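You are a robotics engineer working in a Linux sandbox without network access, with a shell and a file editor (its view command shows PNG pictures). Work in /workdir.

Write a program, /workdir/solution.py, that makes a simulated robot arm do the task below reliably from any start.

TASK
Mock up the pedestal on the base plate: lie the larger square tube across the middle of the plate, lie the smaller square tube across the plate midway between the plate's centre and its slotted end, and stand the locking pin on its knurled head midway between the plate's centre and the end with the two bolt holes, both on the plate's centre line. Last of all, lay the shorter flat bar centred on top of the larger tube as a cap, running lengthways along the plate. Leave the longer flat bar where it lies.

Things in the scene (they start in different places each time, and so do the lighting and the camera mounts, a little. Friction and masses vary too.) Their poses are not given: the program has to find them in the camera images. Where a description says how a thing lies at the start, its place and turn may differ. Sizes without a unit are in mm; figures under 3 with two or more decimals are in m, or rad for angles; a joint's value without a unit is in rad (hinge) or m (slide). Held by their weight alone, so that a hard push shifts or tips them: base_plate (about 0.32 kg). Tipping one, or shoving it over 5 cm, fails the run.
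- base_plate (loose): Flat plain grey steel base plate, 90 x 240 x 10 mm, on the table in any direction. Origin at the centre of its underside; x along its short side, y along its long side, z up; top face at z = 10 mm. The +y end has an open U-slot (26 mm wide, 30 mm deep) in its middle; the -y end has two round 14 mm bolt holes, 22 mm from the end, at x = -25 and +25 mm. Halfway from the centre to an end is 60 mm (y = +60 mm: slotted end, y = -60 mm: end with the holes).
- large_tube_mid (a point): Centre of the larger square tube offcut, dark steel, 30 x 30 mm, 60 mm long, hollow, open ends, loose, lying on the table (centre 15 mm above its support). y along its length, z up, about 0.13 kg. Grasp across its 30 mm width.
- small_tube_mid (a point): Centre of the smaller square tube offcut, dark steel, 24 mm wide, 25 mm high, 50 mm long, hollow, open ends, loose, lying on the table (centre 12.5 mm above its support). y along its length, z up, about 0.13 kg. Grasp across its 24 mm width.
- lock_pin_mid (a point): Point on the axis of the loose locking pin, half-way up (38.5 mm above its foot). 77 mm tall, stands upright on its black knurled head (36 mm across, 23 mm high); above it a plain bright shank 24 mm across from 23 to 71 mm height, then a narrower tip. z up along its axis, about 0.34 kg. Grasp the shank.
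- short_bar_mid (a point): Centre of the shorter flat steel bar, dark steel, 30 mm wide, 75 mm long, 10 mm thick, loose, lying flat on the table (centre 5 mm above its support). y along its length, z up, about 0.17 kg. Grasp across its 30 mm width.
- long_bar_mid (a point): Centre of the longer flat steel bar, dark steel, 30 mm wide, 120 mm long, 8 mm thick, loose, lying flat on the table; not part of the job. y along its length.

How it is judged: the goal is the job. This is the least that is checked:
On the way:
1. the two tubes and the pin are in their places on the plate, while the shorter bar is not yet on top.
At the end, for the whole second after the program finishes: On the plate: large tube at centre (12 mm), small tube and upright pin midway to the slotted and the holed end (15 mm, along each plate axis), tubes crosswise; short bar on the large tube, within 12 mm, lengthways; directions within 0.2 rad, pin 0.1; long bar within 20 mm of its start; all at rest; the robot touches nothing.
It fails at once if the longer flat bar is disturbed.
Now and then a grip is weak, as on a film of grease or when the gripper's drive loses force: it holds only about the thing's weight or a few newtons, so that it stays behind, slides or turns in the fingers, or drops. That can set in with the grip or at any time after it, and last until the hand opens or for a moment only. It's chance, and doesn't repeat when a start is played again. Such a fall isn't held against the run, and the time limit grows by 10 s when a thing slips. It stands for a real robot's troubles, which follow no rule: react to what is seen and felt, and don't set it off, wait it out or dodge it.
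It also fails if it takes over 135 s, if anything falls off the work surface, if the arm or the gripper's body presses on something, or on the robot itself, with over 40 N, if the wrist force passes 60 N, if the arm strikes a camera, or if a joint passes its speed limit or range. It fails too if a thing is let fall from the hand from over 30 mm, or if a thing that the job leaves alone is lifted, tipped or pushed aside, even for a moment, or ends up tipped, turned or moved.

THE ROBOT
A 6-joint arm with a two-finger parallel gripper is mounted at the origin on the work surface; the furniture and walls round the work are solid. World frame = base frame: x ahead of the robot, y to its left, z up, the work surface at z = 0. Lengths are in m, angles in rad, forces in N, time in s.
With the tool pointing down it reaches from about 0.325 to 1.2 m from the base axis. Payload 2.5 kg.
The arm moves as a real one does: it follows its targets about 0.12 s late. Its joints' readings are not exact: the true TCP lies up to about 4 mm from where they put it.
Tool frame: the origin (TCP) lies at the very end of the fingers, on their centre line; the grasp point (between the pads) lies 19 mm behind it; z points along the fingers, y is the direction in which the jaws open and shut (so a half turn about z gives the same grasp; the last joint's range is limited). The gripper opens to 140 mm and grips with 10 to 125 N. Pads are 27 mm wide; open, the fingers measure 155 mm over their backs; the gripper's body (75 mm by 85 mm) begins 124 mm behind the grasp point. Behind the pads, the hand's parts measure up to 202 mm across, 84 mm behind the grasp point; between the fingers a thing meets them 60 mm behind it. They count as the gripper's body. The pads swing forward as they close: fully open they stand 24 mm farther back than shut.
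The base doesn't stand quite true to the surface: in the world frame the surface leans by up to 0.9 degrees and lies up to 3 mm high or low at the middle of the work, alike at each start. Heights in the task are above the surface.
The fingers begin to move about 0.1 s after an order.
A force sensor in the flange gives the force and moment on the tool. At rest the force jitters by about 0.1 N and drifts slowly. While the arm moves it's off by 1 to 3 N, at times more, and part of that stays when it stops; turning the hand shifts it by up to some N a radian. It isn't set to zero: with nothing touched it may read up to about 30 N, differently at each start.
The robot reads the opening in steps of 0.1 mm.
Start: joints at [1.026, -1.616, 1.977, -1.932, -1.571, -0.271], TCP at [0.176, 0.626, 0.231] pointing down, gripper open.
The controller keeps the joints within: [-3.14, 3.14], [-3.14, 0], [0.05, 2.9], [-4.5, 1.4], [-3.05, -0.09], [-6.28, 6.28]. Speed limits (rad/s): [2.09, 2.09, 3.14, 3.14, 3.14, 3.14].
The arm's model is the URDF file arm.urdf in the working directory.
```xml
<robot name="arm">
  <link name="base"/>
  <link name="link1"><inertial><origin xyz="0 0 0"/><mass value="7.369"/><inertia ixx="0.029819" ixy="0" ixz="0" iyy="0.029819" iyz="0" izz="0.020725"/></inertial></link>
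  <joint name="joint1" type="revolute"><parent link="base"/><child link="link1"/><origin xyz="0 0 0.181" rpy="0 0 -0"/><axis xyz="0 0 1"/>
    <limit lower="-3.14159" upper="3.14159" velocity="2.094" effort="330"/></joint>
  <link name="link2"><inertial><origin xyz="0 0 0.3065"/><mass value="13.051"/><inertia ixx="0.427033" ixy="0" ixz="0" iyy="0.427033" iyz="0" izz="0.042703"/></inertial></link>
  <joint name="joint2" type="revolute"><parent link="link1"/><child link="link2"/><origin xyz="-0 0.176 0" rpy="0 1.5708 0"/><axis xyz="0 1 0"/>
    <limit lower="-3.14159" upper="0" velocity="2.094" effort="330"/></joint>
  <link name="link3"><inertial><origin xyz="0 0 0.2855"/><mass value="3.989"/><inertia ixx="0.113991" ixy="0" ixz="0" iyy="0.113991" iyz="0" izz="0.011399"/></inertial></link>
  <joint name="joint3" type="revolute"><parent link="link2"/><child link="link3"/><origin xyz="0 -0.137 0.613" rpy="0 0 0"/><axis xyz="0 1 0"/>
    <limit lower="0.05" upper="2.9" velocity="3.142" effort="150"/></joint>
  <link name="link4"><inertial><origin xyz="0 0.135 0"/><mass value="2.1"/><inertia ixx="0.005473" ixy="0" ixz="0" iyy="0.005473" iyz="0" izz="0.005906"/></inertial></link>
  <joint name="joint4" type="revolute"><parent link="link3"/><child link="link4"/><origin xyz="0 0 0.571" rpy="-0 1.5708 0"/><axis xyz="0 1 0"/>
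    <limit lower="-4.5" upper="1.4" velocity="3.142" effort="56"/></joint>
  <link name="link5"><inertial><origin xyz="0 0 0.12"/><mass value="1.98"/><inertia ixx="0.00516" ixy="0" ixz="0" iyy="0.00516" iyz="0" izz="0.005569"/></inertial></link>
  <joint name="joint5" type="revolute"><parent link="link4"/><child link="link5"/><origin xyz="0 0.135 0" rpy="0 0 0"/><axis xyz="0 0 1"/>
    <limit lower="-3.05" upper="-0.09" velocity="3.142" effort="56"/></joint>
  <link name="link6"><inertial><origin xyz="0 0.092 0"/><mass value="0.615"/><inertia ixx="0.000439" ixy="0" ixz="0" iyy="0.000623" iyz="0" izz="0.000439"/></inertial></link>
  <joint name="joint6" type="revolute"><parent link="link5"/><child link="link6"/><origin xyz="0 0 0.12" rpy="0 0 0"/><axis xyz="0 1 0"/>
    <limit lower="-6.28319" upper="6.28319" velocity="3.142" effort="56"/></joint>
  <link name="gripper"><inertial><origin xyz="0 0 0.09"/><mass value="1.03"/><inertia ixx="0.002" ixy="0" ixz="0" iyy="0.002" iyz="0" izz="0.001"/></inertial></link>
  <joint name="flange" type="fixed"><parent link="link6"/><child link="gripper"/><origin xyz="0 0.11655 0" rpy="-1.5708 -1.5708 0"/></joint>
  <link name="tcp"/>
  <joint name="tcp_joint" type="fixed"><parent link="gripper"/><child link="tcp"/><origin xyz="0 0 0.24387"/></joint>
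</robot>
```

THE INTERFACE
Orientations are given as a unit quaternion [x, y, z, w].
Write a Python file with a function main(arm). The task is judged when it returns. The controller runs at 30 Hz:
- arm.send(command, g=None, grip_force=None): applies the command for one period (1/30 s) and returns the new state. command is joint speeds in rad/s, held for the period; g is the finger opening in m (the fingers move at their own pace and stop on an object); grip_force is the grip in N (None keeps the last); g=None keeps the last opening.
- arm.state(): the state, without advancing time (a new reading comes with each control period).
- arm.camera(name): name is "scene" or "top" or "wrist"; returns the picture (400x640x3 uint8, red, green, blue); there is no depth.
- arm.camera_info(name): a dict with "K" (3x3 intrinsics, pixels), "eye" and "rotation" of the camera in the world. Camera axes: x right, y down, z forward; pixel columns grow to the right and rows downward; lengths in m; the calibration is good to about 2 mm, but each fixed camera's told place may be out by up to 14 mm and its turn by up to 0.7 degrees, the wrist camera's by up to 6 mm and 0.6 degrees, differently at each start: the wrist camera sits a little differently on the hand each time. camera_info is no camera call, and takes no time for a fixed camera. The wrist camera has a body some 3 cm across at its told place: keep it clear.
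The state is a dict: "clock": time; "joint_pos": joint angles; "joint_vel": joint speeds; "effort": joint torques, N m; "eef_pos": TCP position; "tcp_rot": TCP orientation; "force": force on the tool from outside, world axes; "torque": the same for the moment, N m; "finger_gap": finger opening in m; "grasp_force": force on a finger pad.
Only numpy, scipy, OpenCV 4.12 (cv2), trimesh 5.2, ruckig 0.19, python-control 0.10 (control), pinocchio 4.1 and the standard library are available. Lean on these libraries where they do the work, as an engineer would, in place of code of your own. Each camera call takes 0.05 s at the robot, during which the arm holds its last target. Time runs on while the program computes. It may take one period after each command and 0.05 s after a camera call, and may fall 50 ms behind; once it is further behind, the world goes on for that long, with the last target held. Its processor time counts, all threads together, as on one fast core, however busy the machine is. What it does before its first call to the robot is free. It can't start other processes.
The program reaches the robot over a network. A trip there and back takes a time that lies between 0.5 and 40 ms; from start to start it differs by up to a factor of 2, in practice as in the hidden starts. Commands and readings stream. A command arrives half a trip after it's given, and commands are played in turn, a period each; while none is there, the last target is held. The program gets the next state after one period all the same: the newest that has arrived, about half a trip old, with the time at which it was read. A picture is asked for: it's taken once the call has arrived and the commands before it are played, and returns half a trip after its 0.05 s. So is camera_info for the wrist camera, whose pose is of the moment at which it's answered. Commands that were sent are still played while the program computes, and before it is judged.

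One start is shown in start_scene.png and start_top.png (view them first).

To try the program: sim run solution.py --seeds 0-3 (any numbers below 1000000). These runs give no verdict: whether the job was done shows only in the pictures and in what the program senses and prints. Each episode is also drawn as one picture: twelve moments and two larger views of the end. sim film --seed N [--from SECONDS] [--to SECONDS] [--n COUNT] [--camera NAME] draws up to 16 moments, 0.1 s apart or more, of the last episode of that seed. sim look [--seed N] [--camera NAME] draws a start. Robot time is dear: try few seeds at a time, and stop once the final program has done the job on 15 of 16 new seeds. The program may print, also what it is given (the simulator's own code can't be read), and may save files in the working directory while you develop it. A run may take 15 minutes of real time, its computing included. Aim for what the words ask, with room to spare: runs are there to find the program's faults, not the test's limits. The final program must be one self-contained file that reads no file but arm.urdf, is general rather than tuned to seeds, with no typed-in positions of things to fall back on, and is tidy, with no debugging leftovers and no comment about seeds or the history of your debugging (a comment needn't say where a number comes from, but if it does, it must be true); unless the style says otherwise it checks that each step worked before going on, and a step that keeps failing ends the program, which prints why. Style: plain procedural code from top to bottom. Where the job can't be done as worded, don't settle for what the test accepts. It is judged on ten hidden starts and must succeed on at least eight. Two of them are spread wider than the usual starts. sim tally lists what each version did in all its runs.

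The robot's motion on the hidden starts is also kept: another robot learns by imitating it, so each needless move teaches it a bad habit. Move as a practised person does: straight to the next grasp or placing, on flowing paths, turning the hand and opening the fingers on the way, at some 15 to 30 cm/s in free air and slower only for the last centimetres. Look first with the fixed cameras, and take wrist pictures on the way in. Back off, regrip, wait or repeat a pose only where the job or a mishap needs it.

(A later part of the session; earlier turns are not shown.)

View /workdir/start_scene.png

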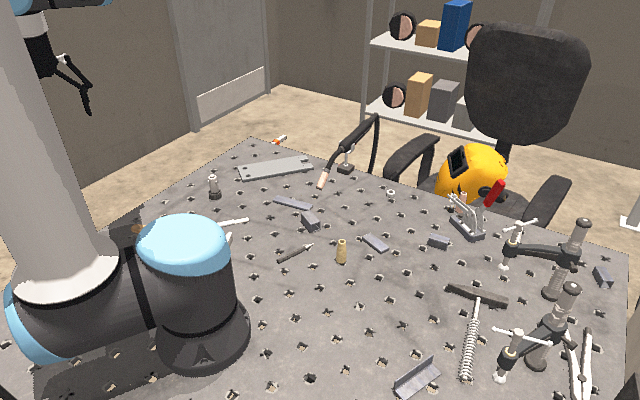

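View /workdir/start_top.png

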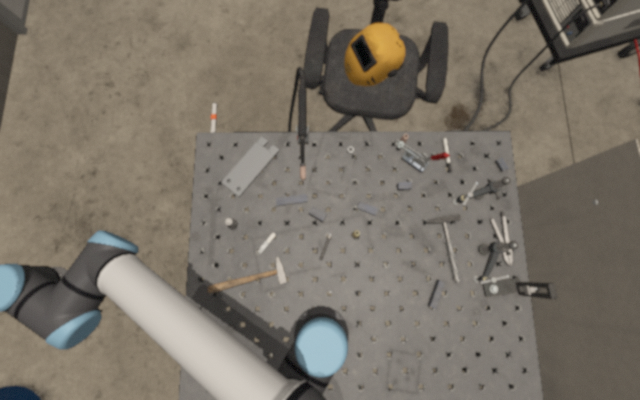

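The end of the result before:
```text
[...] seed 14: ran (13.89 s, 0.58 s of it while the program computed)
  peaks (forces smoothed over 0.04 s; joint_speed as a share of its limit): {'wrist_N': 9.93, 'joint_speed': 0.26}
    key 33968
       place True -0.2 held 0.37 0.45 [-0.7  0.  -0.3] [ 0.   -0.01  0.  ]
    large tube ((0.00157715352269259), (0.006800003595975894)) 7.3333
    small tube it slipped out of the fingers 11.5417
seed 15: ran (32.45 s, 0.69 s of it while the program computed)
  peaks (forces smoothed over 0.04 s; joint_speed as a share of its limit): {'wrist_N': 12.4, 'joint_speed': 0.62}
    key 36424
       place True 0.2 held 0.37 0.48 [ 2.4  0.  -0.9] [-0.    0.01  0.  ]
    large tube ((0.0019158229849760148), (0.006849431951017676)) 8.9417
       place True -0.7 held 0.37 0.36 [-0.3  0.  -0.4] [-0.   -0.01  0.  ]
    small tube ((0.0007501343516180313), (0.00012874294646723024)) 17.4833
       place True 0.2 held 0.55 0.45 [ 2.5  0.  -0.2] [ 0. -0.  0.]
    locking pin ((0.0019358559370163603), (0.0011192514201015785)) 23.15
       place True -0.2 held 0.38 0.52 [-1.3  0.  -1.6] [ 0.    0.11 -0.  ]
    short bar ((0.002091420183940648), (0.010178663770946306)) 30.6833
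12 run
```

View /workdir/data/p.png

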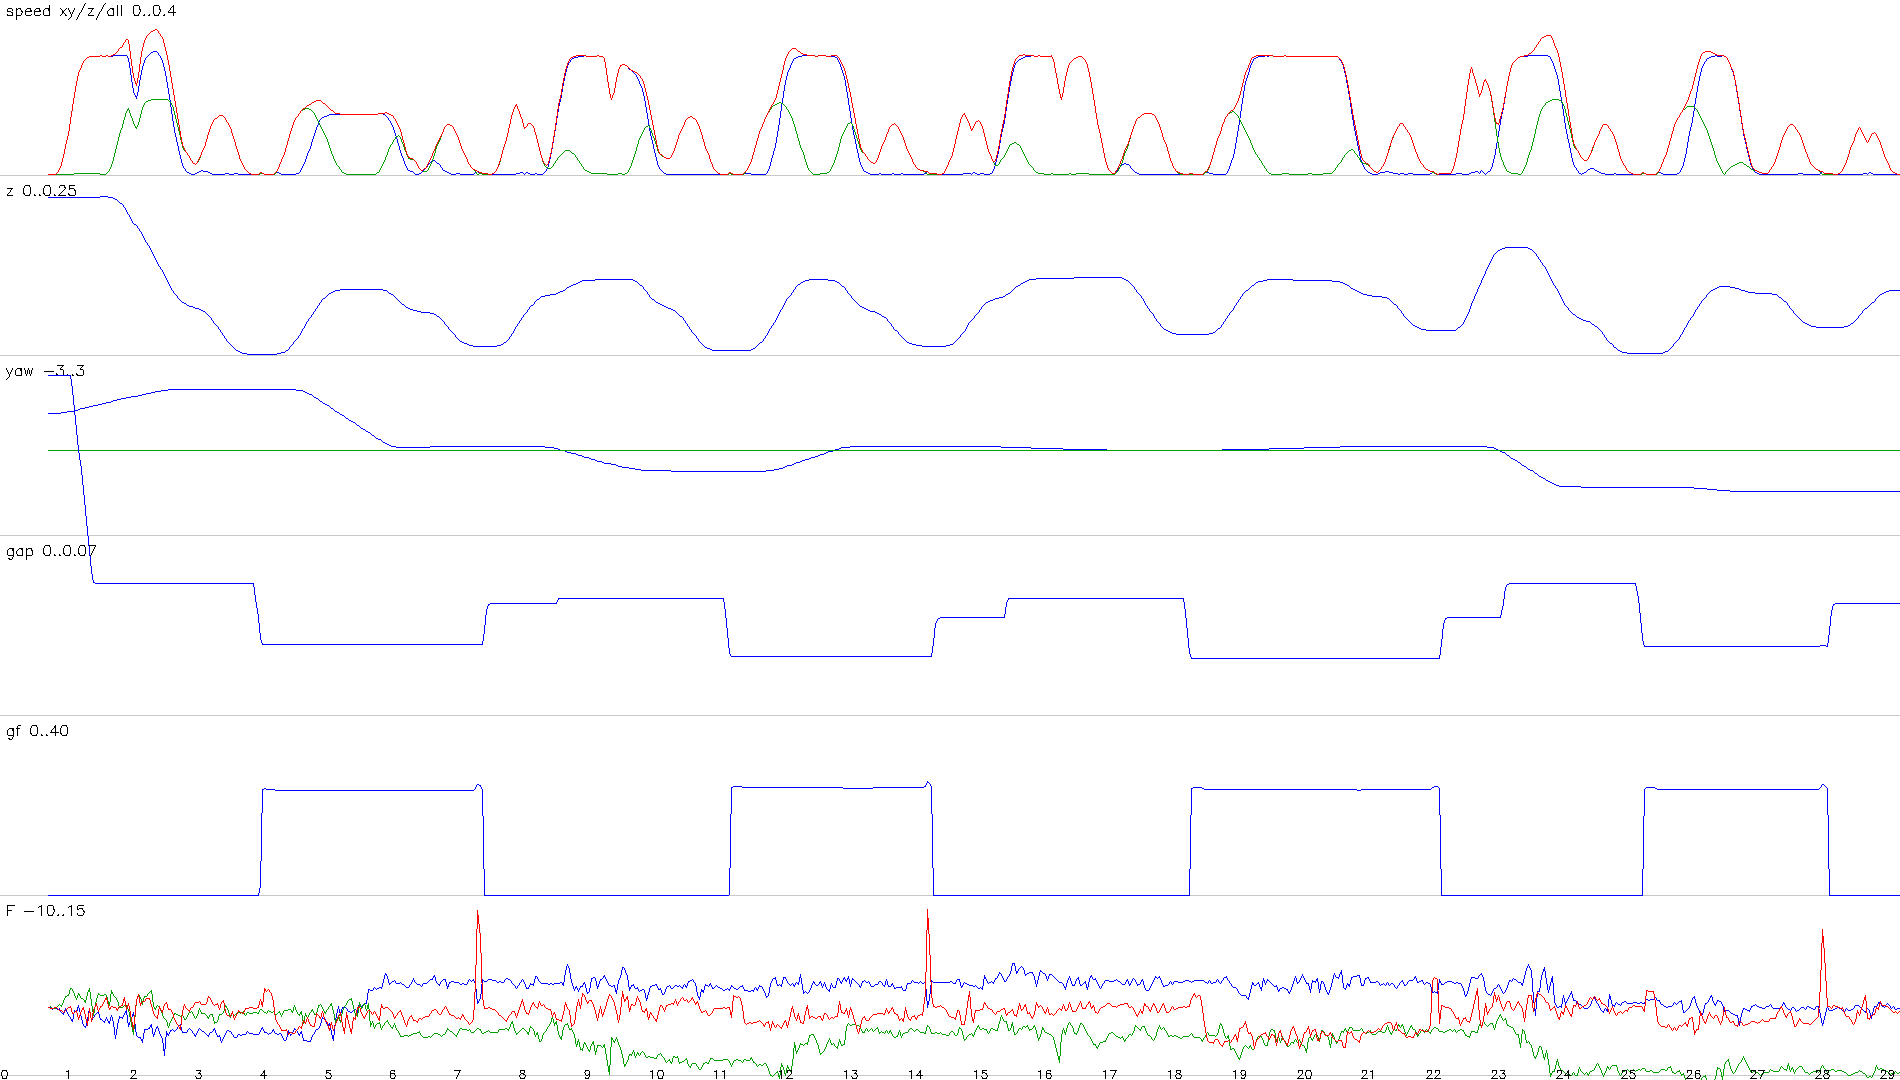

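```bash
cd /workdir; cat > dev/tr.py <<'E'
import sys,pickle,numpy as np
np.set_printoptions(suppress=True,precision=2,linewidth=200)
L=pickle.load(open(f'data/run_{sys.argv[1]}.pkl','rb'))['steps']
for s in L[::int(sys.argv[4]) if len(sys.argv)>4 else 1]:
    d=s[2]
    if float(sys.argv[2])<d['clock']<float(sys.argv[3]): print('%.2f'%d['clock'],(d['eef_pos']*1e3).round(1),'zc %.1f'%(s[1][2]*1e3),'gap %.1f gf %.1f'%(d['finger_gap']*1e3,d['grasp_force']),d['force'].round(1),d['torque'],s[4])
E
python3 dev/tr.py 33225 19.9 21.4; echo; python3 dev/tr.py 35320 18.6 20.2; echo;  python3 dev/tr.py 33968 10.3 11.7; echo;python3 dev/tr.py 33235 19.5 22.8 2;  echo;python3 dev/tr.py 33235 8.7 9.5; python3 - <<'E'
import pickle,cv2,numpy as np
o=[pickle.load(open(f'data/run_{k}.pkl','rb'))['views'][-1][0][...,::-1] for k in('33225','35320','33968')]
V=pickle.load(open('data/run_34235.pkl','rb'))
i=[f[0] for f in V['fits'] if f[1]=='locking pin'][-3:];print([f for f in V['fits'] if f[1]=='locking pin'][-3:])
cv2.imwrite('data/m.png',np.vstack([np.hstack(o),np.hstack([cv2.resize(V['views'][k][0][130:300,210:482,::-1],(640,400)) for k in i])]))
E
```

View /workdir/data/m.png

```text
19.93 [ 532.8 -164.    61.9] zc 44.0 gap 48.0 gf 0.0 [  2.6 -12.5  -1.8] [-0.65 -0.09  0.3 ] None
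19.97 [ 532.7 -164.    57.1] zc 40.0 gap 48.0 gf 0.0 [  1.4 -11.8  -2.1] [-0.62 -0.1   0.29] None
20.00 [ 532.7 -164.    52.5] zc 36.6 gap 48.0 gf 0.0 [  1.3 -12.3  -1.3] [-0.64 -0.11  0.3 ] None
20.03 [ 532.7 -164.    48.1] zc 33.7 gap 48.0 gf 0.0 [  1.7 -12.9  -1.4] [-0.65 -0.08  0.3 ] None
20.07 [ 532.7 -164.1   44.1] zc 31.5 gap 48.0 gf 0.0 [  0.2 -12.1  -2.2] [-0.63 -0.08  0.29] None
20.10 [ 532.6 -164.1   40.5] zc 29.8 gap 48.0 gf 0.0 [  0.2 -12.4  -2.4] [-0.62 -0.1   0.31] None
20.13 [ 532.5 -164.1   37.4] zc 28.7 gap 48.0 gf 0.0 [  1.3 -12.2  -2.4] [-0.63 -0.11  0.3 ] None
20.17 [ 532.5 -164.    34.8] zc 28.1 gap 48.0 gf 0.0 [  1.4 -12.2  -2.7] [-0.63 -0.08  0.29] None
20.20 [ 532.5 -164.1   32.9] zc 27.8 gap 48.0 gf 0.0 [  1.1 -11.8  -2.3] [-0.64 -0.1   0.29] None
20.23 [ 532.4 -164.1   31.5] zc 27.8 gap 48.0 gf 0.0 [  1.5 -11.6  -2.5] [-0.64 -0.08  0.3 ] None
20.27 [ 532.5 -164.1   30.5] zc 27.8 gap 48.0 gf 0.0 [  1.2 -12.   -2.1] [-0.65 -0.08  0.3 ] None
20.30 [ 532.5 -164.1   29.9] zc 27.8 gap 48.0 gf 0.0 [  1.  -11.6  -2.2] [-0.65 -0.08  0.3 ] None
20.33 [ 532.5 -164.1   29.5] zc 27.8 gap 48.0 gf 0.0 [  1.2 -11.9  -2. ] [-0.65 -0.09  0.29] None
20.37 [ 532.6 -164.1   29.4] zc 27.8 gap 48.0 gf 0.0 [  1.  -11.7  -1.7] [-0.64 -0.09  0.29] None
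20.40 [ 532.6 -164.2   29.3] zc 27.8 gap 48.0 gf 0.0 [  1.3 -11.8  -1.7] [-0.65 -0.09  0.29] None
20.43 [ 532.6 -164.2   29.3] zc 27.8 gap 48.0 gf 0.0 [  1.1 -11.8  -1.8] [-0.65 -0.08  0.29] None
20.47 [ 532.6 -164.2   29.2] zc 27.8 gap 42.1 gf 0.0 [  1.  -11.7  -1.6] [-0.65 -0.09  0.3 ] None
20.50 [ 532.6 -164.2   29.2] zc 27.8 gap 34.0 gf 0.0 [  1.1 -11.8  -1.7] [-0.64 -0.09  0.3 ] None
20.53 [ 532.7 -164.2   29.2] zc 27.8 gap 25.7 gf 0.5 [  0.9 -12.1  -1.6] [-0.63 -0.18  0.3 ] None
20.57 [ 532.8 -164.3   29.3] zc 27.8 gap 23.3 gf 26.2 [  1.4 -11.5   0.4] [-0.58  0.03  0.29] None
20.60 [ 532.8 -164.3   29.3] zc 27.8 gap 23.3 gf 26.2 [  1.1 -11.4   0.4] [-0.57  0.03  0.29] None
20.63 [ 532.8 -164.3   29.4] zc 27.8 gap 23.3 gf 26.2 [  1.1 -11.5   0.5] [-0.59  0.04  0.29] None
20.67 [ 532.8 -164.3   29.3] zc 27.8 gap 23.3 gf 26.2 [  0.9 -11.5   0.2] [-0.59  0.03  0.3 ] locking pin
20.70 [ 532.8 -164.3   29.4] zc 28.0 gap 23.3 gf 26.2 [  1.2 -11.6   0.1] [-0.59  0.03  0.3 ] locking pin
20.73 [ 532.8 -164.3   29.4] zc 28.6 gap 23.3 gf 26.1 [  1.7 -11.9  -1.9] [-0.66 -0.25  0.3 ] locking pin
20.77 [ 532.7 -164.2   29.4] zc 29.6 gap 23.3 gf 25.9 [  1.5 -12.   -4.1] [-0.69 -0.14  0.3 ] locking pin
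20.80 [ 532.5 -164.1   29.6] zc 31.2 gap 23.6 gf 17.9 [  0.7 -11.9  -4. ] [-0.65 -0.07  0.3 ] locking pin
20.83 [ 532.5 -164.1   30.1] zc 33.4 gap 24.0 gf 9.0 [  1.4 -11.7  -3.1] [-0.62 -0.18  0.3 ] locking pin
20.87 [ 532.5 -164.1   31.1] zc 36.2 gap 24.0 gf 7.6 [  2.  -11.5  -2.9] [-0.6  -0.19  0.3 ] locking pin
20.90 [ 532.5 -164.    32.5] zc 39.6 gap 24.0 gf 7.2 [  1.6 -11.8  -3.7] [-0.59 -0.2   0.3 ] locking pin
20.93 [ 532.4 -164.    34.4] zc 43.6 gap 24.0 gf 6.9 [  2.1 -11.8  -3.4] [-0.57 -0.2   0.3 ] locking pin
20.97 [ 532.4 -163.9   37. ] zc 48.0 gap 24.0 gf 6.5 [  1.7 -12.   -3.2] [-0.57 -0.2   0.3 ] locking pin
21.00 [ 532.4 -163.9   40.1] zc 52.8 gap 24.0 gf 6.1 [  1.9 -12.   -3.5] [-0.57 -0.22  0.3 ] locking pin
21.03 [ 532.5 -163.9   43.7] zc 57.8 gap 24.0 gf 5.6 [  1.3 -11.8  -2.4] [-0.56 -0.21  0.31] locking pin
21.07 [ 532.5 -163.9   47.8] zc 62.9 gap 24.0 gf 5.2 [  1.7 -11.1  -2. ] [-0.57 -0.22  0.3 ] locking pin
21.10 [ 532.5 -163.8   52.2] zc 67.9 gap 24.0 gf 4.6 [  1.9 -11.4  -1.8] [-0.59 -0.21  0.29] locking pin
21.13 [ 532.5 -163.6   57. ] zc 72.9 gap 24.0 gf 4.0 [  2.7 -12.5  -2.6] [-0.64 -0.23  0.31] locking pin
21.17 [ 532.5 -163.1   61.9] zc 77.7 gap 23.8 gf 5.7 [  2.7 -13.2  -2. ] [-0.7  -0.23  0.31] locking pin
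21.20 [ 532.4 -162.    66.8] zc 82.3 gap 23.5 gf 6.6 [  2.  -13.5  -0.9] [-0.87 -0.01  0.3 ] locking pin
21.23 [ 532.2 -160.2   71.7] zc 86.5 gap 22.9 gf 6.7 [  2.6 -13.1  -2.3] [-0.94 -0.05  0.32] locking pin
21.27 [ 531.9 -157.6   76.5] zc 90.4 gap 12.0 gf 11.0 [  1.1 -14.4  -2.4] [-1.14 -0.32  0.31] locking pin
21.30 [ 531.4 -153.9   81.1] zc 94.2 gap 4.5 gf 0.0 [  3.  -12.4  -0.9] [-0.84 -0.14  0.31] None
21.33 [ 530.8 -149.3   85.4] zc 97.7 gap 0.4 gf 0.0 [  4.1 -11.2   0.1] [-0.79 -0.14  0.31] None
21.37 [ 530.1 -144.    89.5] zc 100.6 gap 0.0 gf 0.0 [  3.5 -10.5  -0.6] [-0.68 -0.13  0.32] None

18.63 [ 459.4 -107.3   84.5] zc 66.7 gap 48.0 gf 0.0 [3.  0.1 8.1] [-0.11  0.04  0.03] None
18.67 [ 459.4 -107.2   79.7] zc 61.9 gap 48.0 gf 0.0 [3.5 0.2 7.5] [-0.11  0.04  0.03] None
18.70 [ 459.4 -107.3   74.9] zc 57.0 gap 48.0 gf 0.0 [ 2.5 -0.1  8.2] [-0.11  0.05  0.05] None
18.73 [ 459.4 -107.3   70.1] zc 52.2 gap 48.0 gf 0.0 [ 2.3 -1.4  7.7] [-0.12  0.04  0.05] None
18.77 [ 459.4 -107.4   65.2] zc 47.5 gap 48.0 gf 0.0 [ 2.9 -1.1  8. ] [-0.11  0.06  0.04] None
18.80 [ 459.4 -107.4   60.4] zc 43.2 gap 48.0 gf 0.0 [3.5 0.3 8.6] [-0.11  0.05  0.04] None
18.83 [ 459.4 -107.4   55.6] zc 39.3 gap 48.0 gf 0.0 [3.5 0.4 8.1] [-0.12  0.05  0.03] None
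18.87 [ 459.3 -107.4   51. ] zc 36.0 gap 48.0 gf 0.0 [ 2.5 -0.3  8.3] [-0.12  0.05  0.03] None
18.90 [ 459.3 -107.4   46.7] zc 33.2 gap 48.0 gf 0.0 [2.5 0.  7.4] [-0.12  0.05  0.05] None
18.93 [ 459.2 -107.4   42.7] zc 31.1 gap 48.0 gf 0.0 [ 1.8 -0.   7.4] [-0.12  0.04  0.04] None
18.97 [ 459.2 -107.5   39.3] zc 29.6 gap 48.0 gf 0.0 [2.5 0.2 7.7] [-0.13  0.04  0.04] None
19.00 [ 459.2 -107.4   36.3] zc 28.6 gap 48.0 gf 0.0 [ 1.7 -0.   8.4] [-0.11  0.05  0.04] None
19.03 [ 459.1 -107.4   33.9] zc 28.0 gap 48.0 gf 0.0 [ 1.8 -0.9  7.9] [-0.11  0.06  0.04] None
19.07 [ 459.1 -107.4   32. ] zc 27.8 gap 48.0 gf 0.0 [ 1.6 -0.3  8. ] [-0.12  0.06  0.03] None
19.10 [ 459.  -107.4   30.7] zc 27.8 gap 48.0 gf 0.0 [ 1.5 -0.4  8.3] [-0.12  0.06  0.04] None
19.13 [ 459.1 -107.4   29.8] zc 27.8 gap 48.0 gf 0.0 [ 2.1 -0.4  8.3] [-0.12  0.05  0.04] None
19.17 [ 459.1 -107.4   29.3] zc 27.8 gap 48.0 gf 0.0 [ 1.8 -0.2  8.1] [-0.11  0.05  0.03] None
19.20 [ 459.1 -107.5   29. ] zc 27.8 gap 48.0 gf 0.0 [ 1.8 -0.2  7.9] [-0.12  0.06  0.02] None
19.23 [ 459.2 -107.5   28.8] zc 27.8 gap 48.0 gf 0.0 [2.2 0.5 7.9] [-0.12  0.05  0.03] None
19.27 [ 459.2 -107.5   28.7] zc 27.8 gap 48.0 gf 0.0 [2.2 0.1 8.1] [-0.12  0.05  0.03] None
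19.30 [ 459.2 -107.5   28.7] zc 27.8 gap 48.0 gf 0.0 [2.1 0.  8.4] [-0.11  0.04  0.03] None
19.33 [ 459.2 -107.5   28.7] zc 27.8 gap 42.1 gf 0.0 [ 2.2 -0.1  8. ] [-0.12  0.05  0.03] None
19.37 [ 459.2 -107.5   28.7] zc 27.8 gap 34.0 gf 0.0 [2.  0.3 8.3] [-0.13  0.05  0.04] None
19.40 [ 459.3 -107.5   28.7] zc 27.8 gap 25.7 gf 0.7 [ 2.  -0.1  8.5] [-0.09 -0.1   0.02] None
19.43 [ 459.4 -107.6   28.8] zc 27.8 gap 23.3 gf 26.5 [ 1.8  0.4 10.9] [-0.03  0.33  0.02] None
19.47 [ 459.4 -107.6   28.8] zc 27.8 gap 23.3 gf 26.5 [ 1.7  0.5 11.1] [-0.01  0.25  0.03] None
19.50 [ 459.4 -107.6   28.8] zc 27.8 gap 23.3 gf 26.5 [ 1.6  0.4 10.9] [-0.03  0.25  0.03] None
19.53 [ 459.4 -107.6   28.8] zc 27.8 gap 23.3 gf 26.5 [ 1.7  0.3 10.7] [-0.03  0.25  0.03] locking pin
19.57 [ 459.4 -107.6   28.8] zc 28.0 gap 23.3 gf 26.5 [ 1.5  0.4 10.4] [-0.05  0.24  0.02] locking pin
19.60 [ 459.4 -107.6   28.8] zc 28.6 gap 23.3 gf 26.4 [1.8 0.4 9.5] [-0.11  0.14  0.04] locking pin
19.63 [ 459.3 -107.6   28.9] zc 29.6 gap 23.3 gf 26.1 [2.  0.  6.7] [-0.19 -0.04  0.03] locking pin
19.67 [ 459.2 -107.5   29.1] zc 31.2 gap 23.3 gf 26.0 [2.2 0.3 6.1] [-0.12 -0.01  0.03] locking pin
19.70 [ 459.1 -107.4   29.6] zc 33.4 gap 23.3 gf 25.7 [2.  1.  5.8] [-0.12 -0.01  0.03] locking pin
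19.73 [ 459.  -107.4   30.5] zc 36.2 gap 23.3 gf 25.2 [1.9 0.5 5.6] [-0.11 -0.01  0.03] locking pin
19.77 [ 459.  -107.3   31.9] zc 39.6 gap 23.3 gf 24.5 [ 2.1 -0.2  5. ] [-0.09 -0.02  0.03] locking pin
19.80 [ 459.  -107.3   33.8] zc 43.6 gap 23.2 gf 24.4 [2.5 0.3 4.8] [-0.08 -0.02  0.04] locking pin
19.83 [ 458.9 -107.2   36.3] zc 48.0 gap 23.2 gf 24.4 [1.8 0.4 5.2] [-0.06 -0.03  0.02] locking pin
19.87 [ 458.9 -107.2   39.4] zc 52.8 gap 23.1 gf 24.4 [2.3 0.4 5. ] [-0.07 -0.01  0.04] locking pin
19.90 [ 459.  -107.2   43. ] zc 57.8 gap 23.0 gf 24.4 [1.7 0.2 6.3] [-0.07 -0.    0.03] locking pin
19.93 [ 459.  -107.2   47.1] zc 62.9 gap 22.9 gf 24.4 [2.4 0.7 4.4] [-0.1   0.04  0.04] locking pin
19.97 [ 459.  -107.1   51.6] zc 67.9 gap 22.7 gf 24.4 [ 1.8 -0.5  5.5] [-0.15  0.12  0.03] locking pin
20.00 [ 459.1 -106.9   56.3] zc 72.9 gap 22.5 gf 24.4 [ 2.3 -0.1  5.2] [-0.21  0.16  0.03] locking pin
20.03 [ 459.4 -106.4   61.2] zc 77.7 gap 22.2 gf 24.4 [1.4 0.4 6.6] [-0.28  0.15  0.03] locking pin
20.07 [ 459.8 -105.4   66.1] zc 82.3 gap 21.8 gf 24.4 [ 1.3 -0.1  7.1] [-0.36  0.2   0.03] locking pin
20.10 [ 460.5 -103.7   71. ] zc 86.5 gap 20.9 gf 24.2 [ 2.1 -1.5  6.8] [-0.43  0.2   0.03] locking pin
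20.13 [ 461.6 -101.2   75.8] zc 90.4 gap 10.3 gf 29.0 [10.7  1.8  8.4] [ 0.13 -1.89  0.05] locking pin
20.17 [463.  -97.8  80.4] zc 94.2 gap 2.3 gf 0.0 [ 1.2 -1.5  7.5] [-0.31  0.1   0.04] None

10.31 [ 490.  -291.1   42.3] zc 23.7 gap 48.0 gf 0.0 [ 6.5  6.3 -2.8] [-0.05  0.1  -0.01] None
10.34 [ 489.9 -291.1   37.8] zc 19.4 gap 48.0 gf 0.0 [ 6.7  5.  -2.2] [-0.04  0.1   0.01] None
10.38 [ 489.9 -291.1   33.2] zc 15.6 gap 48.0 gf 0.0 [ 5.2  5.6 -2.4] [-0.06  0.09  0.  ] None
10.41 [ 489.9 -291.1   28.8] zc 12.2 gap 48.0 gf 0.0 [ 6.5  4.4 -2.2] [-0.05  0.09 -0.01] None
10.44 [ 489.9 -291.2   24.6] zc 9.5 gap 48.0 gf 0.0 [ 5.8  5.5 -3.2] [-0.06  0.09 -0.01] None
10.47 [ 489.8 -291.2   20.7] zc 7.3 gap 48.0 gf 0.0 [ 5.6  5.5 -3.2] [-0.06  0.1  -0.  ] None
10.51 [ 489.8 -291.1   17.2] zc 5.7 gap 48.0 gf 0.0 [ 5.7  4.8 -2.2] [-0.05  0.1  -0.  ] None
10.54 [ 489.7 -291.1   14.2] zc 4.7 gap 48.0 gf 0.0 [ 5.9  5.5 -2.1] [-0.04  0.1   0.01] None
10.57 [ 489.7 -291.1   11.8] zc 4.1 gap 48.0 gf 0.0 [ 7.1  5.5 -2.4] [-0.04  0.11 -0.01] None
10.61 [ 489.7 -291.1    9.9] zc 3.8 gap 48.0 gf 0.0 [ 5.8  5.  -2.5] [-0.05  0.11 -0.  ] None
10.64 [ 489.6 -291.1    8.5] zc 3.8 gap 48.0 gf 0.0 [ 5.6  5.6 -2.7] [-0.05  0.11  0.  ] None
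10.68 [ 489.7 -291.1    7.5] zc 3.8 gap 48.0 gf 0.0 [ 6.1  5.6 -2.9] [-0.06  0.11  0.  ] None
10.71 [ 489.7 -291.1    7. ] zc 3.8 gap 48.0 gf 0.0 [ 6.1  5.2 -2.7] [-0.04  0.1  -0.01] None
10.74 [ 489.7 -291.1    6.6] zc 3.8 gap 48.0 gf 0.0 [ 6.3  5.4 -2.6] [-0.04  0.1  -0.01] None
10.78 [ 489.7 -291.2    6.5] zc 3.8 gap 48.0 gf 0.0 [ 6.1  5.3 -2.4] [-0.05  0.1  -0.  ] None
10.81 [ 489.8 -291.2    6.4] zc 3.8 gap 48.0 gf 0.0 [ 5.8  5.5 -2.4] [-0.06  0.1  -0.01] None
10.84 [ 489.8 -291.2    6.4] zc 3.8 gap 48.0 gf 0.0 [ 5.8  5.6 -2.3] [-0.05  0.1   0.  ] None
10.88 [ 489.8 -291.2    6.4] zc 3.8 gap 42.1 gf 0.0 [ 5.8  5.5 -2.3] [-0.06  0.1   0.  ] None
10.91 [ 489.8 -291.2    6.3] zc 3.8 gap 34.0 gf 0.0 [ 5.8  5.5 -2.3] [-0.06  0.1   0.  ] None
10.94 [ 489.8 -291.2    6.3] zc 3.8 gap 25.7 gf 0.0 [ 6.   5.6 -2.2] [-0.05  0.1   0.  ] None
10.97 [ 490.  -291.4    6.5] zc 3.8 gap 23.9 gf 24.8 [ 6.4  4.9 -3.3] [-0.18  0.04  0.  ] None
11.01 [ 489.9 -291.4    6.5] zc 3.8 gap 23.9 gf 25.0 [ 6.3  5.3 -0.8] [-0.18  0.03  0.01] None
11.04 [ 489.9 -291.4    6.5] zc 3.8 gap 23.9 gf 25.0 [ 6.   5.5 -0.8] [-0.09  0.1   0.  ] None
11.07 [ 489.9 -291.4    6.5] zc 3.8 gap 23.9 gf 25.0 [ 6.   5.5 -1. ] [-0.09  0.09  0.01] small tube
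11.11 [ 489.9 -291.3    6.5] zc 4.0 gap 23.9 gf 25.0 [ 6.1  5.4 -1.1] [-0.12  0.07  0.01] small tube
11.14 [ 489.9 -291.3    6.5] zc 4.6 gap 23.9 gf 25.0 [ 5.6  5.4 -2.2] [-0.12  0.15  0.01] small tube
11.18 [ 489.9 -291.3    6.5] zc 5.6 gap 23.9 gf 25.0 [ 5.9  5.5 -3.4] [-0.06  0.11 -0.  ] small tube
11.21 [ 489.7 -291.2    6.7] zc 7.2 gap 24.4 gf 13.7 [ 5.9  5.6 -4.2] [-0.05  0.12  0.01] small tube
11.24 [ 489.7 -291.1    7.3] zc 9.4 gap 24.5 gf 11.1 [ 5.9  5.2 -4.4] [-0.05  0.12  0.  ] small tube
11.28 [ 489.7 -291.1    8.2] zc 12.2 gap 24.5 gf 9.9 [ 6.4  5.4 -4.2] [-0.05  0.1   0.01] small tube
11.31 [ 489.6 -291.     9.6] zc 15.6 gap 24.5 gf 9.6 [ 6.6  4.9 -4.1] [-0.06  0.1  -0.01] small tube
11.34 [ 489.6 -291.    11.5] zc 19.6 gap 24.5 gf 9.2 [ 6.3  5.2 -3.8] [-0.06  0.1  -0.01] small tube
11.38 [ 489.6 -290.9   14.1] zc 24.0 gap 24.5 gf 8.6 [ 5.8  5.  -4.1] [-0.05  0.11 -0.  ] small tube
11.41 [ 489.6 -290.9   17.1] zc 28.8 gap 24.5 gf 8.1 [ 5.9  6.  -3.9] [-0.06  0.11  0.01] small tube
11.44 [ 489.6 -290.9   20.8] zc 33.8 gap 24.5 gf 7.4 [ 5.7  6.5 -3.8] [-0.05  0.11 -0.01] small tube
11.47 [ 489.6 -290.9   24.9] zc 39.0 gap 24.5 gf 6.5 [ 6.   4.8 -5.1] [-0.05  0.09 -0.01] small tube
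11.51 [ 489.7 -290.8   29.3] zc 44.4 gap 22.5 gf 0.0 [ 3.5  4.2 -3.3] [-0.25  0.4  -0.01] small tube
11.54 [ 489.7 -290.6   34.2] zc 50.0 gap 9.0 gf 0.0 [ 4.4  3.9 -3.6] [-0.12  0.12 -0.01] small tube
11.57 [ 489.8 -290.1   39.2] zc 55.5 gap 1.0 gf 0.0 [ 7.2  5.1 -3.1] [-0.17  0.12  0.  ] None
11.61 [ 489.9 -289.1   44.5] zc 60.5 gap 0.1 gf 0.0 [ 6.5  5.8 -2.9] [-0.15  0.12  0.  ] None
11.64 [ 490.  -287.8   49.8] zc 64.6 gap 0.0 gf 0.0 [ 6.6  5.7 -2.6] [-0.1   0.11  0.01] None
11.68 [ 490.  -286.3   55. ] zc 67.7 gap 0.0 gf 0.0 [ 6.4  5.5 -1.4] [-0.06  0.12 -0.  ] None

19.57 [418.6 255.5  71.9] zc 57.3 gap 48.0 gf 0.0 [-11.7   1.   -2.8] [ 0.09  0.33 -0.12] None
19.63 [418.6 255.4  62.2] zc 47.8 gap 48.0 gf 0.0 [-10.8   0.4  -1.7] [ 0.08  0.33 -0.11] None
19.70 [418.6 255.3  52.6] zc 39.5 gap 48.0 gf 0.0 [-11.3  -0.3  -3.1] [ 0.08  0.33 -0.12] None
19.77 [418.5 255.3  43.6] zc 33.4 gap 48.0 gf 0.0 [-11.9   1.4  -3.6] [ 0.08  0.33 -0.11] None
19.83 [418.5 255.2  36.2] zc 29.6 gap 48.0 gf 0.0 [-11.1   1.   -2.9] [ 0.08  0.34 -0.11] None
19.90 [418.3 255.1  30.7] zc 28.0 gap 48.0 gf 0.0 [-10.4   0.9  -3.2] [ 0.09  0.34 -0.12] None
19.97 [418.2 255.   27.5] zc 27.8 gap 48.0 gf 0.0 [-11.2   1.2  -3.5] [ 0.09  0.33 -0.12] None
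20.03 [418.3 255.   26. ] zc 27.8 gap 48.0 gf 0.0 [-10.5   1.2  -3.3] [ 0.09  0.33 -0.12] None
20.10 [418.3 255.1  25.5] zc 27.8 gap 48.0 gf 0.0 [-10.8   1.2  -3.3] [ 0.08  0.32 -0.11] None
20.17 [418.4 255.1  25.4] zc 27.8 gap 48.0 gf 0.0 [-10.7   1.2  -2.9] [ 0.07  0.32 -0.11] None
20.23 [418.4 255.1  25.4] zc 27.8 gap 34.0 gf 0.0 [-10.8   1.2  -2.8] [ 0.09  0.33 -0.11] None
20.30 [418.6 255.1  25.5] zc 27.8 gap 23.4 gf 24.5 [-10.7   1.1  -2.2] [ 0.15  0.2  -0.1 ] None
20.37 [418.6 255.1  25.5] zc 27.8 gap 23.4 gf 24.6 [-10.7   1.5  -1.7] [ 0.19  0.22 -0.1 ] None
20.43 [418.6 255.1  25.5] zc 28.0 gap 23.4 gf 24.6 [-10.6   1.7  -1.9] [ 0.19  0.21 -0.12] locking pin
20.50 [418.5 255.1  25.6] zc 29.6 gap 23.4 gf 24.4 [-10.8   0.8  -5.4] [ 0.08  0.24 -0.12] locking pin
20.57 [418.1 255.   26.2] zc 33.4 gap 23.3 gf 24.4 [-10.7   0.7  -7. ] [ 0.07  0.35 -0.11] locking pin
20.63 [418.  255.   28.5] zc 39.6 gap 23.3 gf 24.4 [-11.4   1.1  -7.3] [ 0.08  0.33 -0.11] locking pin
20.70 [417.9 255.1  32.9] zc 48.0 gap 23.3 gf 24.4 [-11.1   0.7  -7.8] [ 0.08  0.33 -0.12] locking pin
20.77 [418.  255.1  39.6] zc 57.8 gap 23.3 gf 24.4 [-11.1   0.9  -7.9] [ 0.08  0.33 -0.12] locking pin
20.83 [418.1 255.2  48.2] zc 67.7 gap 23.3 gf 24.4 [-11.6   1.   -7.4] [ 0.06  0.35 -0.12] locking pin
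20.90 [418.8 255.8  57.6] zc 76.7 gap 23.3 gf 24.4 [-12.3   0.   -6.8] [ 0.01  0.46 -0.13] locking pin
20.97 [421.3 257.5  67. ] zc 83.9 gap 23.3 gf 24.4 [-11.5   0.2  -6.4] [-0.06  0.56 -0.12] locking pin
21.03 [426.7 261.1  75.3] zc 89.2 gap 23.3 gf 24.4 [-14.4   0.5  -5.5] [-0.09  0.6  -0.13] locking pin
21.10 [435.5 266.8  82. ] zc 92.5 gap 23.3 gf 24.4 [-13.8   0.3  -5.3] [-0.08  0.61 -0.12] locking pin
21.17 [447.7 274.7  86.9] zc 94.4 gap 23.3 gf 24.4 [-13.8   0.4  -5.8] [-0.05  0.52 -0.12] locking pin
21.23 [461.9 283.9  90. ] zc 95.7 gap 23.3 gf 24.4 [-12.1   1.1  -5.9] [ 0.02  0.41 -0.12] locking pin
21.30 [477.1 293.8  92. ] zc 96.5 gap 23.3 gf 24.4 [-10.8   1.4  -5.1] [ 0.05  0.36 -0.13] locking pin
21.37 [492.6 303.9  93.1] zc 96.6 gap 23.3 gf 24.4 [-11.    1.8  -4.9] [ 0.07  0.35 -0.11] locking pin
21.43 [508.2 314.1  93.6] zc 96.1 gap 23.3 gf 24.4 [-11.    0.5  -5.2] [ 0.06  0.35 -0.13] locking pin
21.50 [523.8 324.3  93.4] zc 94.9 gap 23.3 gf 24.4 [-13.8   2.   -5.8] [ 0.08  0.32 -0.13] locking pin
21.57 [538.9 334.1  92.7] zc 93.4 gap 23.3 gf 24.4 [-12.8   1.4  -5.5] [ 0.15  0.22 -0.12] locking pin
21.63 [552.3 342.9  91.4] zc 91.7 gap 23.3 gf 24.4 [-9.9  0.3 -6.4] [ 0.22  0.13 -0.12] locking pin
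21.70 [562.8 349.7  89.7] zc 90.1 gap 23.3 gf 24.4 [-10.4   0.8  -6.3] [ 0.24  0.06 -0.12] locking pin
21.77 [569.8 354.3  88. ] zc 88.9 gap 23.3 gf 24.4 [-9.9  1.8 -6.4] [ 0.22  0.09 -0.12] locking pin
21.88 [574.6 357.6  85.8] zc 88.2 gap 23.3 gf 24.4 [-11.6   1.1  -5.1] [ 0.21  0.33 -0.13] locking pin
21.95 [575.2 358.   85.1] zc 87.9 gap 23.1 gf 26.9 [-11.7   0.8  -5.7] [ 0.09  0.32 -0.13] locking pin
22.02 [575.4 358.1  84.6] zc 87.8 gap 23.1 gf 26.9 [-10.9   1.4  -6. ] [ 0.07  0.33 -0.11] locking pin
22.08 [575.5 358.2  84.4] zc 87.1 gap 23.1 gf 26.9 [-11.4   1.   -5.7] [ 0.07  0.35 -0.13] locking pin
22.15 [575.7 358.2  84. ] zc 84.6 gap 23.1 gf 26.9 [-11.    0.9  -5.6] [ 0.06  0.36 -0.12] locking pin
22.22 [576.1 358.2  82.6] zc 79.9 gap 23.1 gf 27.0 [-10.6   1.4  -5.8] [ 0.09  0.35 -0.12] locking pin
22.28 [576.7 358.2  79.5] zc 73.1 gap 23.1 gf 27.0 [-10.4   0.9  -5.9] [ 0.09  0.33 -0.12] locking pin
22.35 [577.1 358.2  74.3] zc 64.9 gap 23.1 gf 27.0 [-9.9  1.  -5.9] [ 0.07  0.31 -0.13] locking pin
22.42 [577.2 358.1  67.3] zc 56.6 gap 23.1 gf 27.0 [-10.2   1.4  -5.8] [ 0.06  0.32 -0.12] locking pin
22.48 [577.1 358.   59.3] zc 49.4 gap 23.1 gf 27.0 [-11.    2.1  -5.8] [ 0.06  0.33 -0.12] locking pin
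22.55 [577.  357.9  51.5] zc 44.0 gap 23.1 gf 27.0 [-10.5   1.1  -6.6] [ 0.07  0.34 -0.12] locking pin
22.62 [576.9 357.8  45. ] zc 40.6 gap 23.1 gf 27.0 [-10.4   1.6  -6.7] [ 0.06  0.34 -0.13] locking pin
22.68 [576.8 357.7  40.1] zc 38.9 gap 23.1 gf 27.0 [-10.7   0.1  -6.8] [ 0.06  0.34 -0.12] locking pin
22.75 [578.6 358.3  39. ] zc 42.5 gap 23.1 gf 31.2 [-20.5  -0.7  43.5] [-0.82  3.39 -0.15] None

8.73 [608.  303.9  57.4] zc 51.9 gap 28.7 gf 32.6 [-10.7   0.9  -3.9] [ 0.07  0.33 -0.12] large tube
8.77 [607.6 304.4  55.5] zc 48.2 gap 28.7 gf 32.6 [-10.4   1.4  -3.9] [ 0.09  0.34 -0.12] large tube
8.80 [607.3 304.8  53.1] zc 44.2 gap 28.7 gf 32.6 [-10.2   1.3  -3.4] [ 0.09  0.35 -0.12] large tube
8.83 [607.  305.1  50.1] zc 40.0 gap 28.7 gf 32.6 [-11.1   2.   -4.1] [ 0.1   0.36 -0.12] large tube
8.87 [606.8 305.2  46.7] zc 35.7 gap 28.7 gf 32.6 [-11.2   1.1  -3.7] [ 0.1   0.36 -0.12] large tube
8.90 [606.7 305.3  43. ] zc 31.7 gap 28.7 gf 32.6 [-10.4   2.3  -4. ] [ 0.08  0.33 -0.12] large tube
8.93 [606.6 305.4  39.1] zc 27.9 gap 28.7 gf 32.6 [-10.    1.9  -4.1] [ 0.08  0.33 -0.12] large tube
8.97 [606.5 305.3  35. ] zc 24.6 gap 28.7 gf 32.6 [-9.   1.5 -4.7] [ 0.07  0.34 -0.12] large tube
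9.00 [606.4 305.3  31.1] zc 21.8 gap 28.7 gf 32.6 [-10.4   0.8  -5.4] [ 0.07  0.34 -0.13] large tube
9.03 [606.3 305.2  27.3] zc 19.4 gap 28.7 gf 32.6 [-10.8   1.   -4.9] [ 0.07  0.34 -0.12] large tube
9.07 [606.2 305.2  23.9] zc 17.5 gap 28.7 gf 32.6 [-11.    1.3  -4.5] [ 0.07  0.33 -0.12] large tube
9.10 [606.2 305.1  20.9] zc 16.1 gap 28.7 gf 32.6 [-10.5   0.5  -4.1] [ 0.07  0.33 -0.12] large tube
9.13 [606.2 305.1  18.3] zc 15.2 gap 28.7 gf 32.6 [-10.7   0.3  -3.9] [ 0.07  0.34 -0.12] large tube
9.17 [606.1 305.1  16.2] zc 14.5 gap 28.7 gf 32.6 [-11.5   0.8  -3.9] [ 0.07  0.35 -0.12] large tube
9.20 [606.1 305.1  14.5] zc 14.2 gap 28.7 gf 32.6 [-11.5   1.4  -4.4] [ 0.08  0.34 -0.12] large tube
9.23 [606.1 305.1  13.3] zc 13.9 gap 28.7 gf 34.2 [-14.8  -0.9   9.9] [-0.24  1.18 -0.12] large tube
9.27 [606.7 305.2  13. ] zc 16.3 gap 28.7 gf 34.8 [-14.7  -0.5  18.7] [-0.11  1.27 -0.11] None
9.30 [607.3 305.3  13. ] zc 16.3 gap 28.7 gf 34.5 [-14.2   0.1  14.2] [ 0.02  1.07 -0.1 ] None
9.33 [607.3 305.4  13.3] zc 16.3 gap 28.7 gf 33.2 [-9.6  1.5  1.6] [ 0.33 -0.27 -0.11] None
9.37 [606.9 305.3  13.4] zc 16.3 gap 34.6 gf 0.0 [-11.2   0.8  -3. ] [ 0.06  0.37 -0.13] None
9.40 [606.7 305.2  13.4] zc 16.3 gap 42.7 gf 0.0 [-11.4   0.9  -3.1] [ 0.07  0.37 -0.12] None
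9.43 [606.6 305.2  13.5] zc 16.4 gap 45.7 gf 0.0 [-11.4   1.2  -3.2] [ 0.08  0.34 -0.13] None
9.47 [606.5 305.2  13.5] zc 16.6 gap 46.0 gf 0.0 [-11.1   0.9  -3. ] [ 0.07  0.35 -0.11] None
[(12, 'locking pin', array([[1.        , 0.        , 0.        , 0.37831293],
       [0.        , 1.        , 0.        , 0.30312475],
       [0.        , 0.        , 1.        , 0.0385    ],
       [0.        , 0.        , 0.        , 1.        ]]), array([[1.        , 0.        , 0.        , 0.37917007],
       [0.        , 1.        , 0.        , 0.30432475],
       [0.        , 0.        , 1.        , 0.0385    ],
       [0.        , 0.        , 0.        , 1.        ]]), np.float64(0.4844849499325703), np.float64(0.9299352207424089)), (13, 'locking pin', array([[ 9.96889662e-01, -7.88091307e-02,  3.50397189e-04,
         5.24307245e-01],
       [ 7.88091040e-02,  9.96889722e-01,  8.93554318e-05,
         1.55031626e-01],
       [-3.56349380e-04, -6.14630177e-05,  9.99999935e-01,
         1.04209630e-01],
       [ 0.00000000e+00,  0.00000000e+00,  0.00000000e+00,
         1.00000000e+00]]), array([[ 9.96889662e-01, -7.87951440e-02,  1.52549789e-03,
         5.24439655e-01],
       [ 7.88091040e-02,  9.96780222e-01, -1.47754886e-02,
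         1.53321986e-01],
       [-3.56349380e-04,  1.48497549e-02,  9.99889673e-01,
         9.65297354e-02],
       [ 0.00000000e+00,  0.00000000e+00,  0.00000000e+00,
         1.00000000e+00]]), np.float64(0.26746019856021397), np.float64(0.3415823116828511)), (14, 'locking pin', array([[ 9.96636632e-01, -8.19441838e-02,  7.58472753e-04,
         5.29193627e-01],
       [ 8.19442256e-02,  9.96636916e-01, -2.40909639e-05,
         1.51299107e-01],
       [-7.53947831e-04,  8.61623995e-05,  9.99999712e-01,
         4.85000000e-02],
       [ 0.00000000e+00,  0.00000000e+00,  0.00000000e+00,
         1.00000000e+00]]), array([[ 9.96636632e-01, -8.19441838e-02,  7.58472753e-04,
         5.24565056e-01],
       [ 8.19442256e-02,  9.96636916e-01, -2.40909639e-05,
         1.60213393e-01],
       [-7.53947831e-04,  8.61623995e-05,  9.99999712e-01,
         4.85000000e-02],
       [ 0.00000000e+00,  0.00000000e+00,  0.00000000e+00,
         1.00000000e+00]]), np.float64(0.25715452775357384), np.float64(0.8038301523536467))]
```

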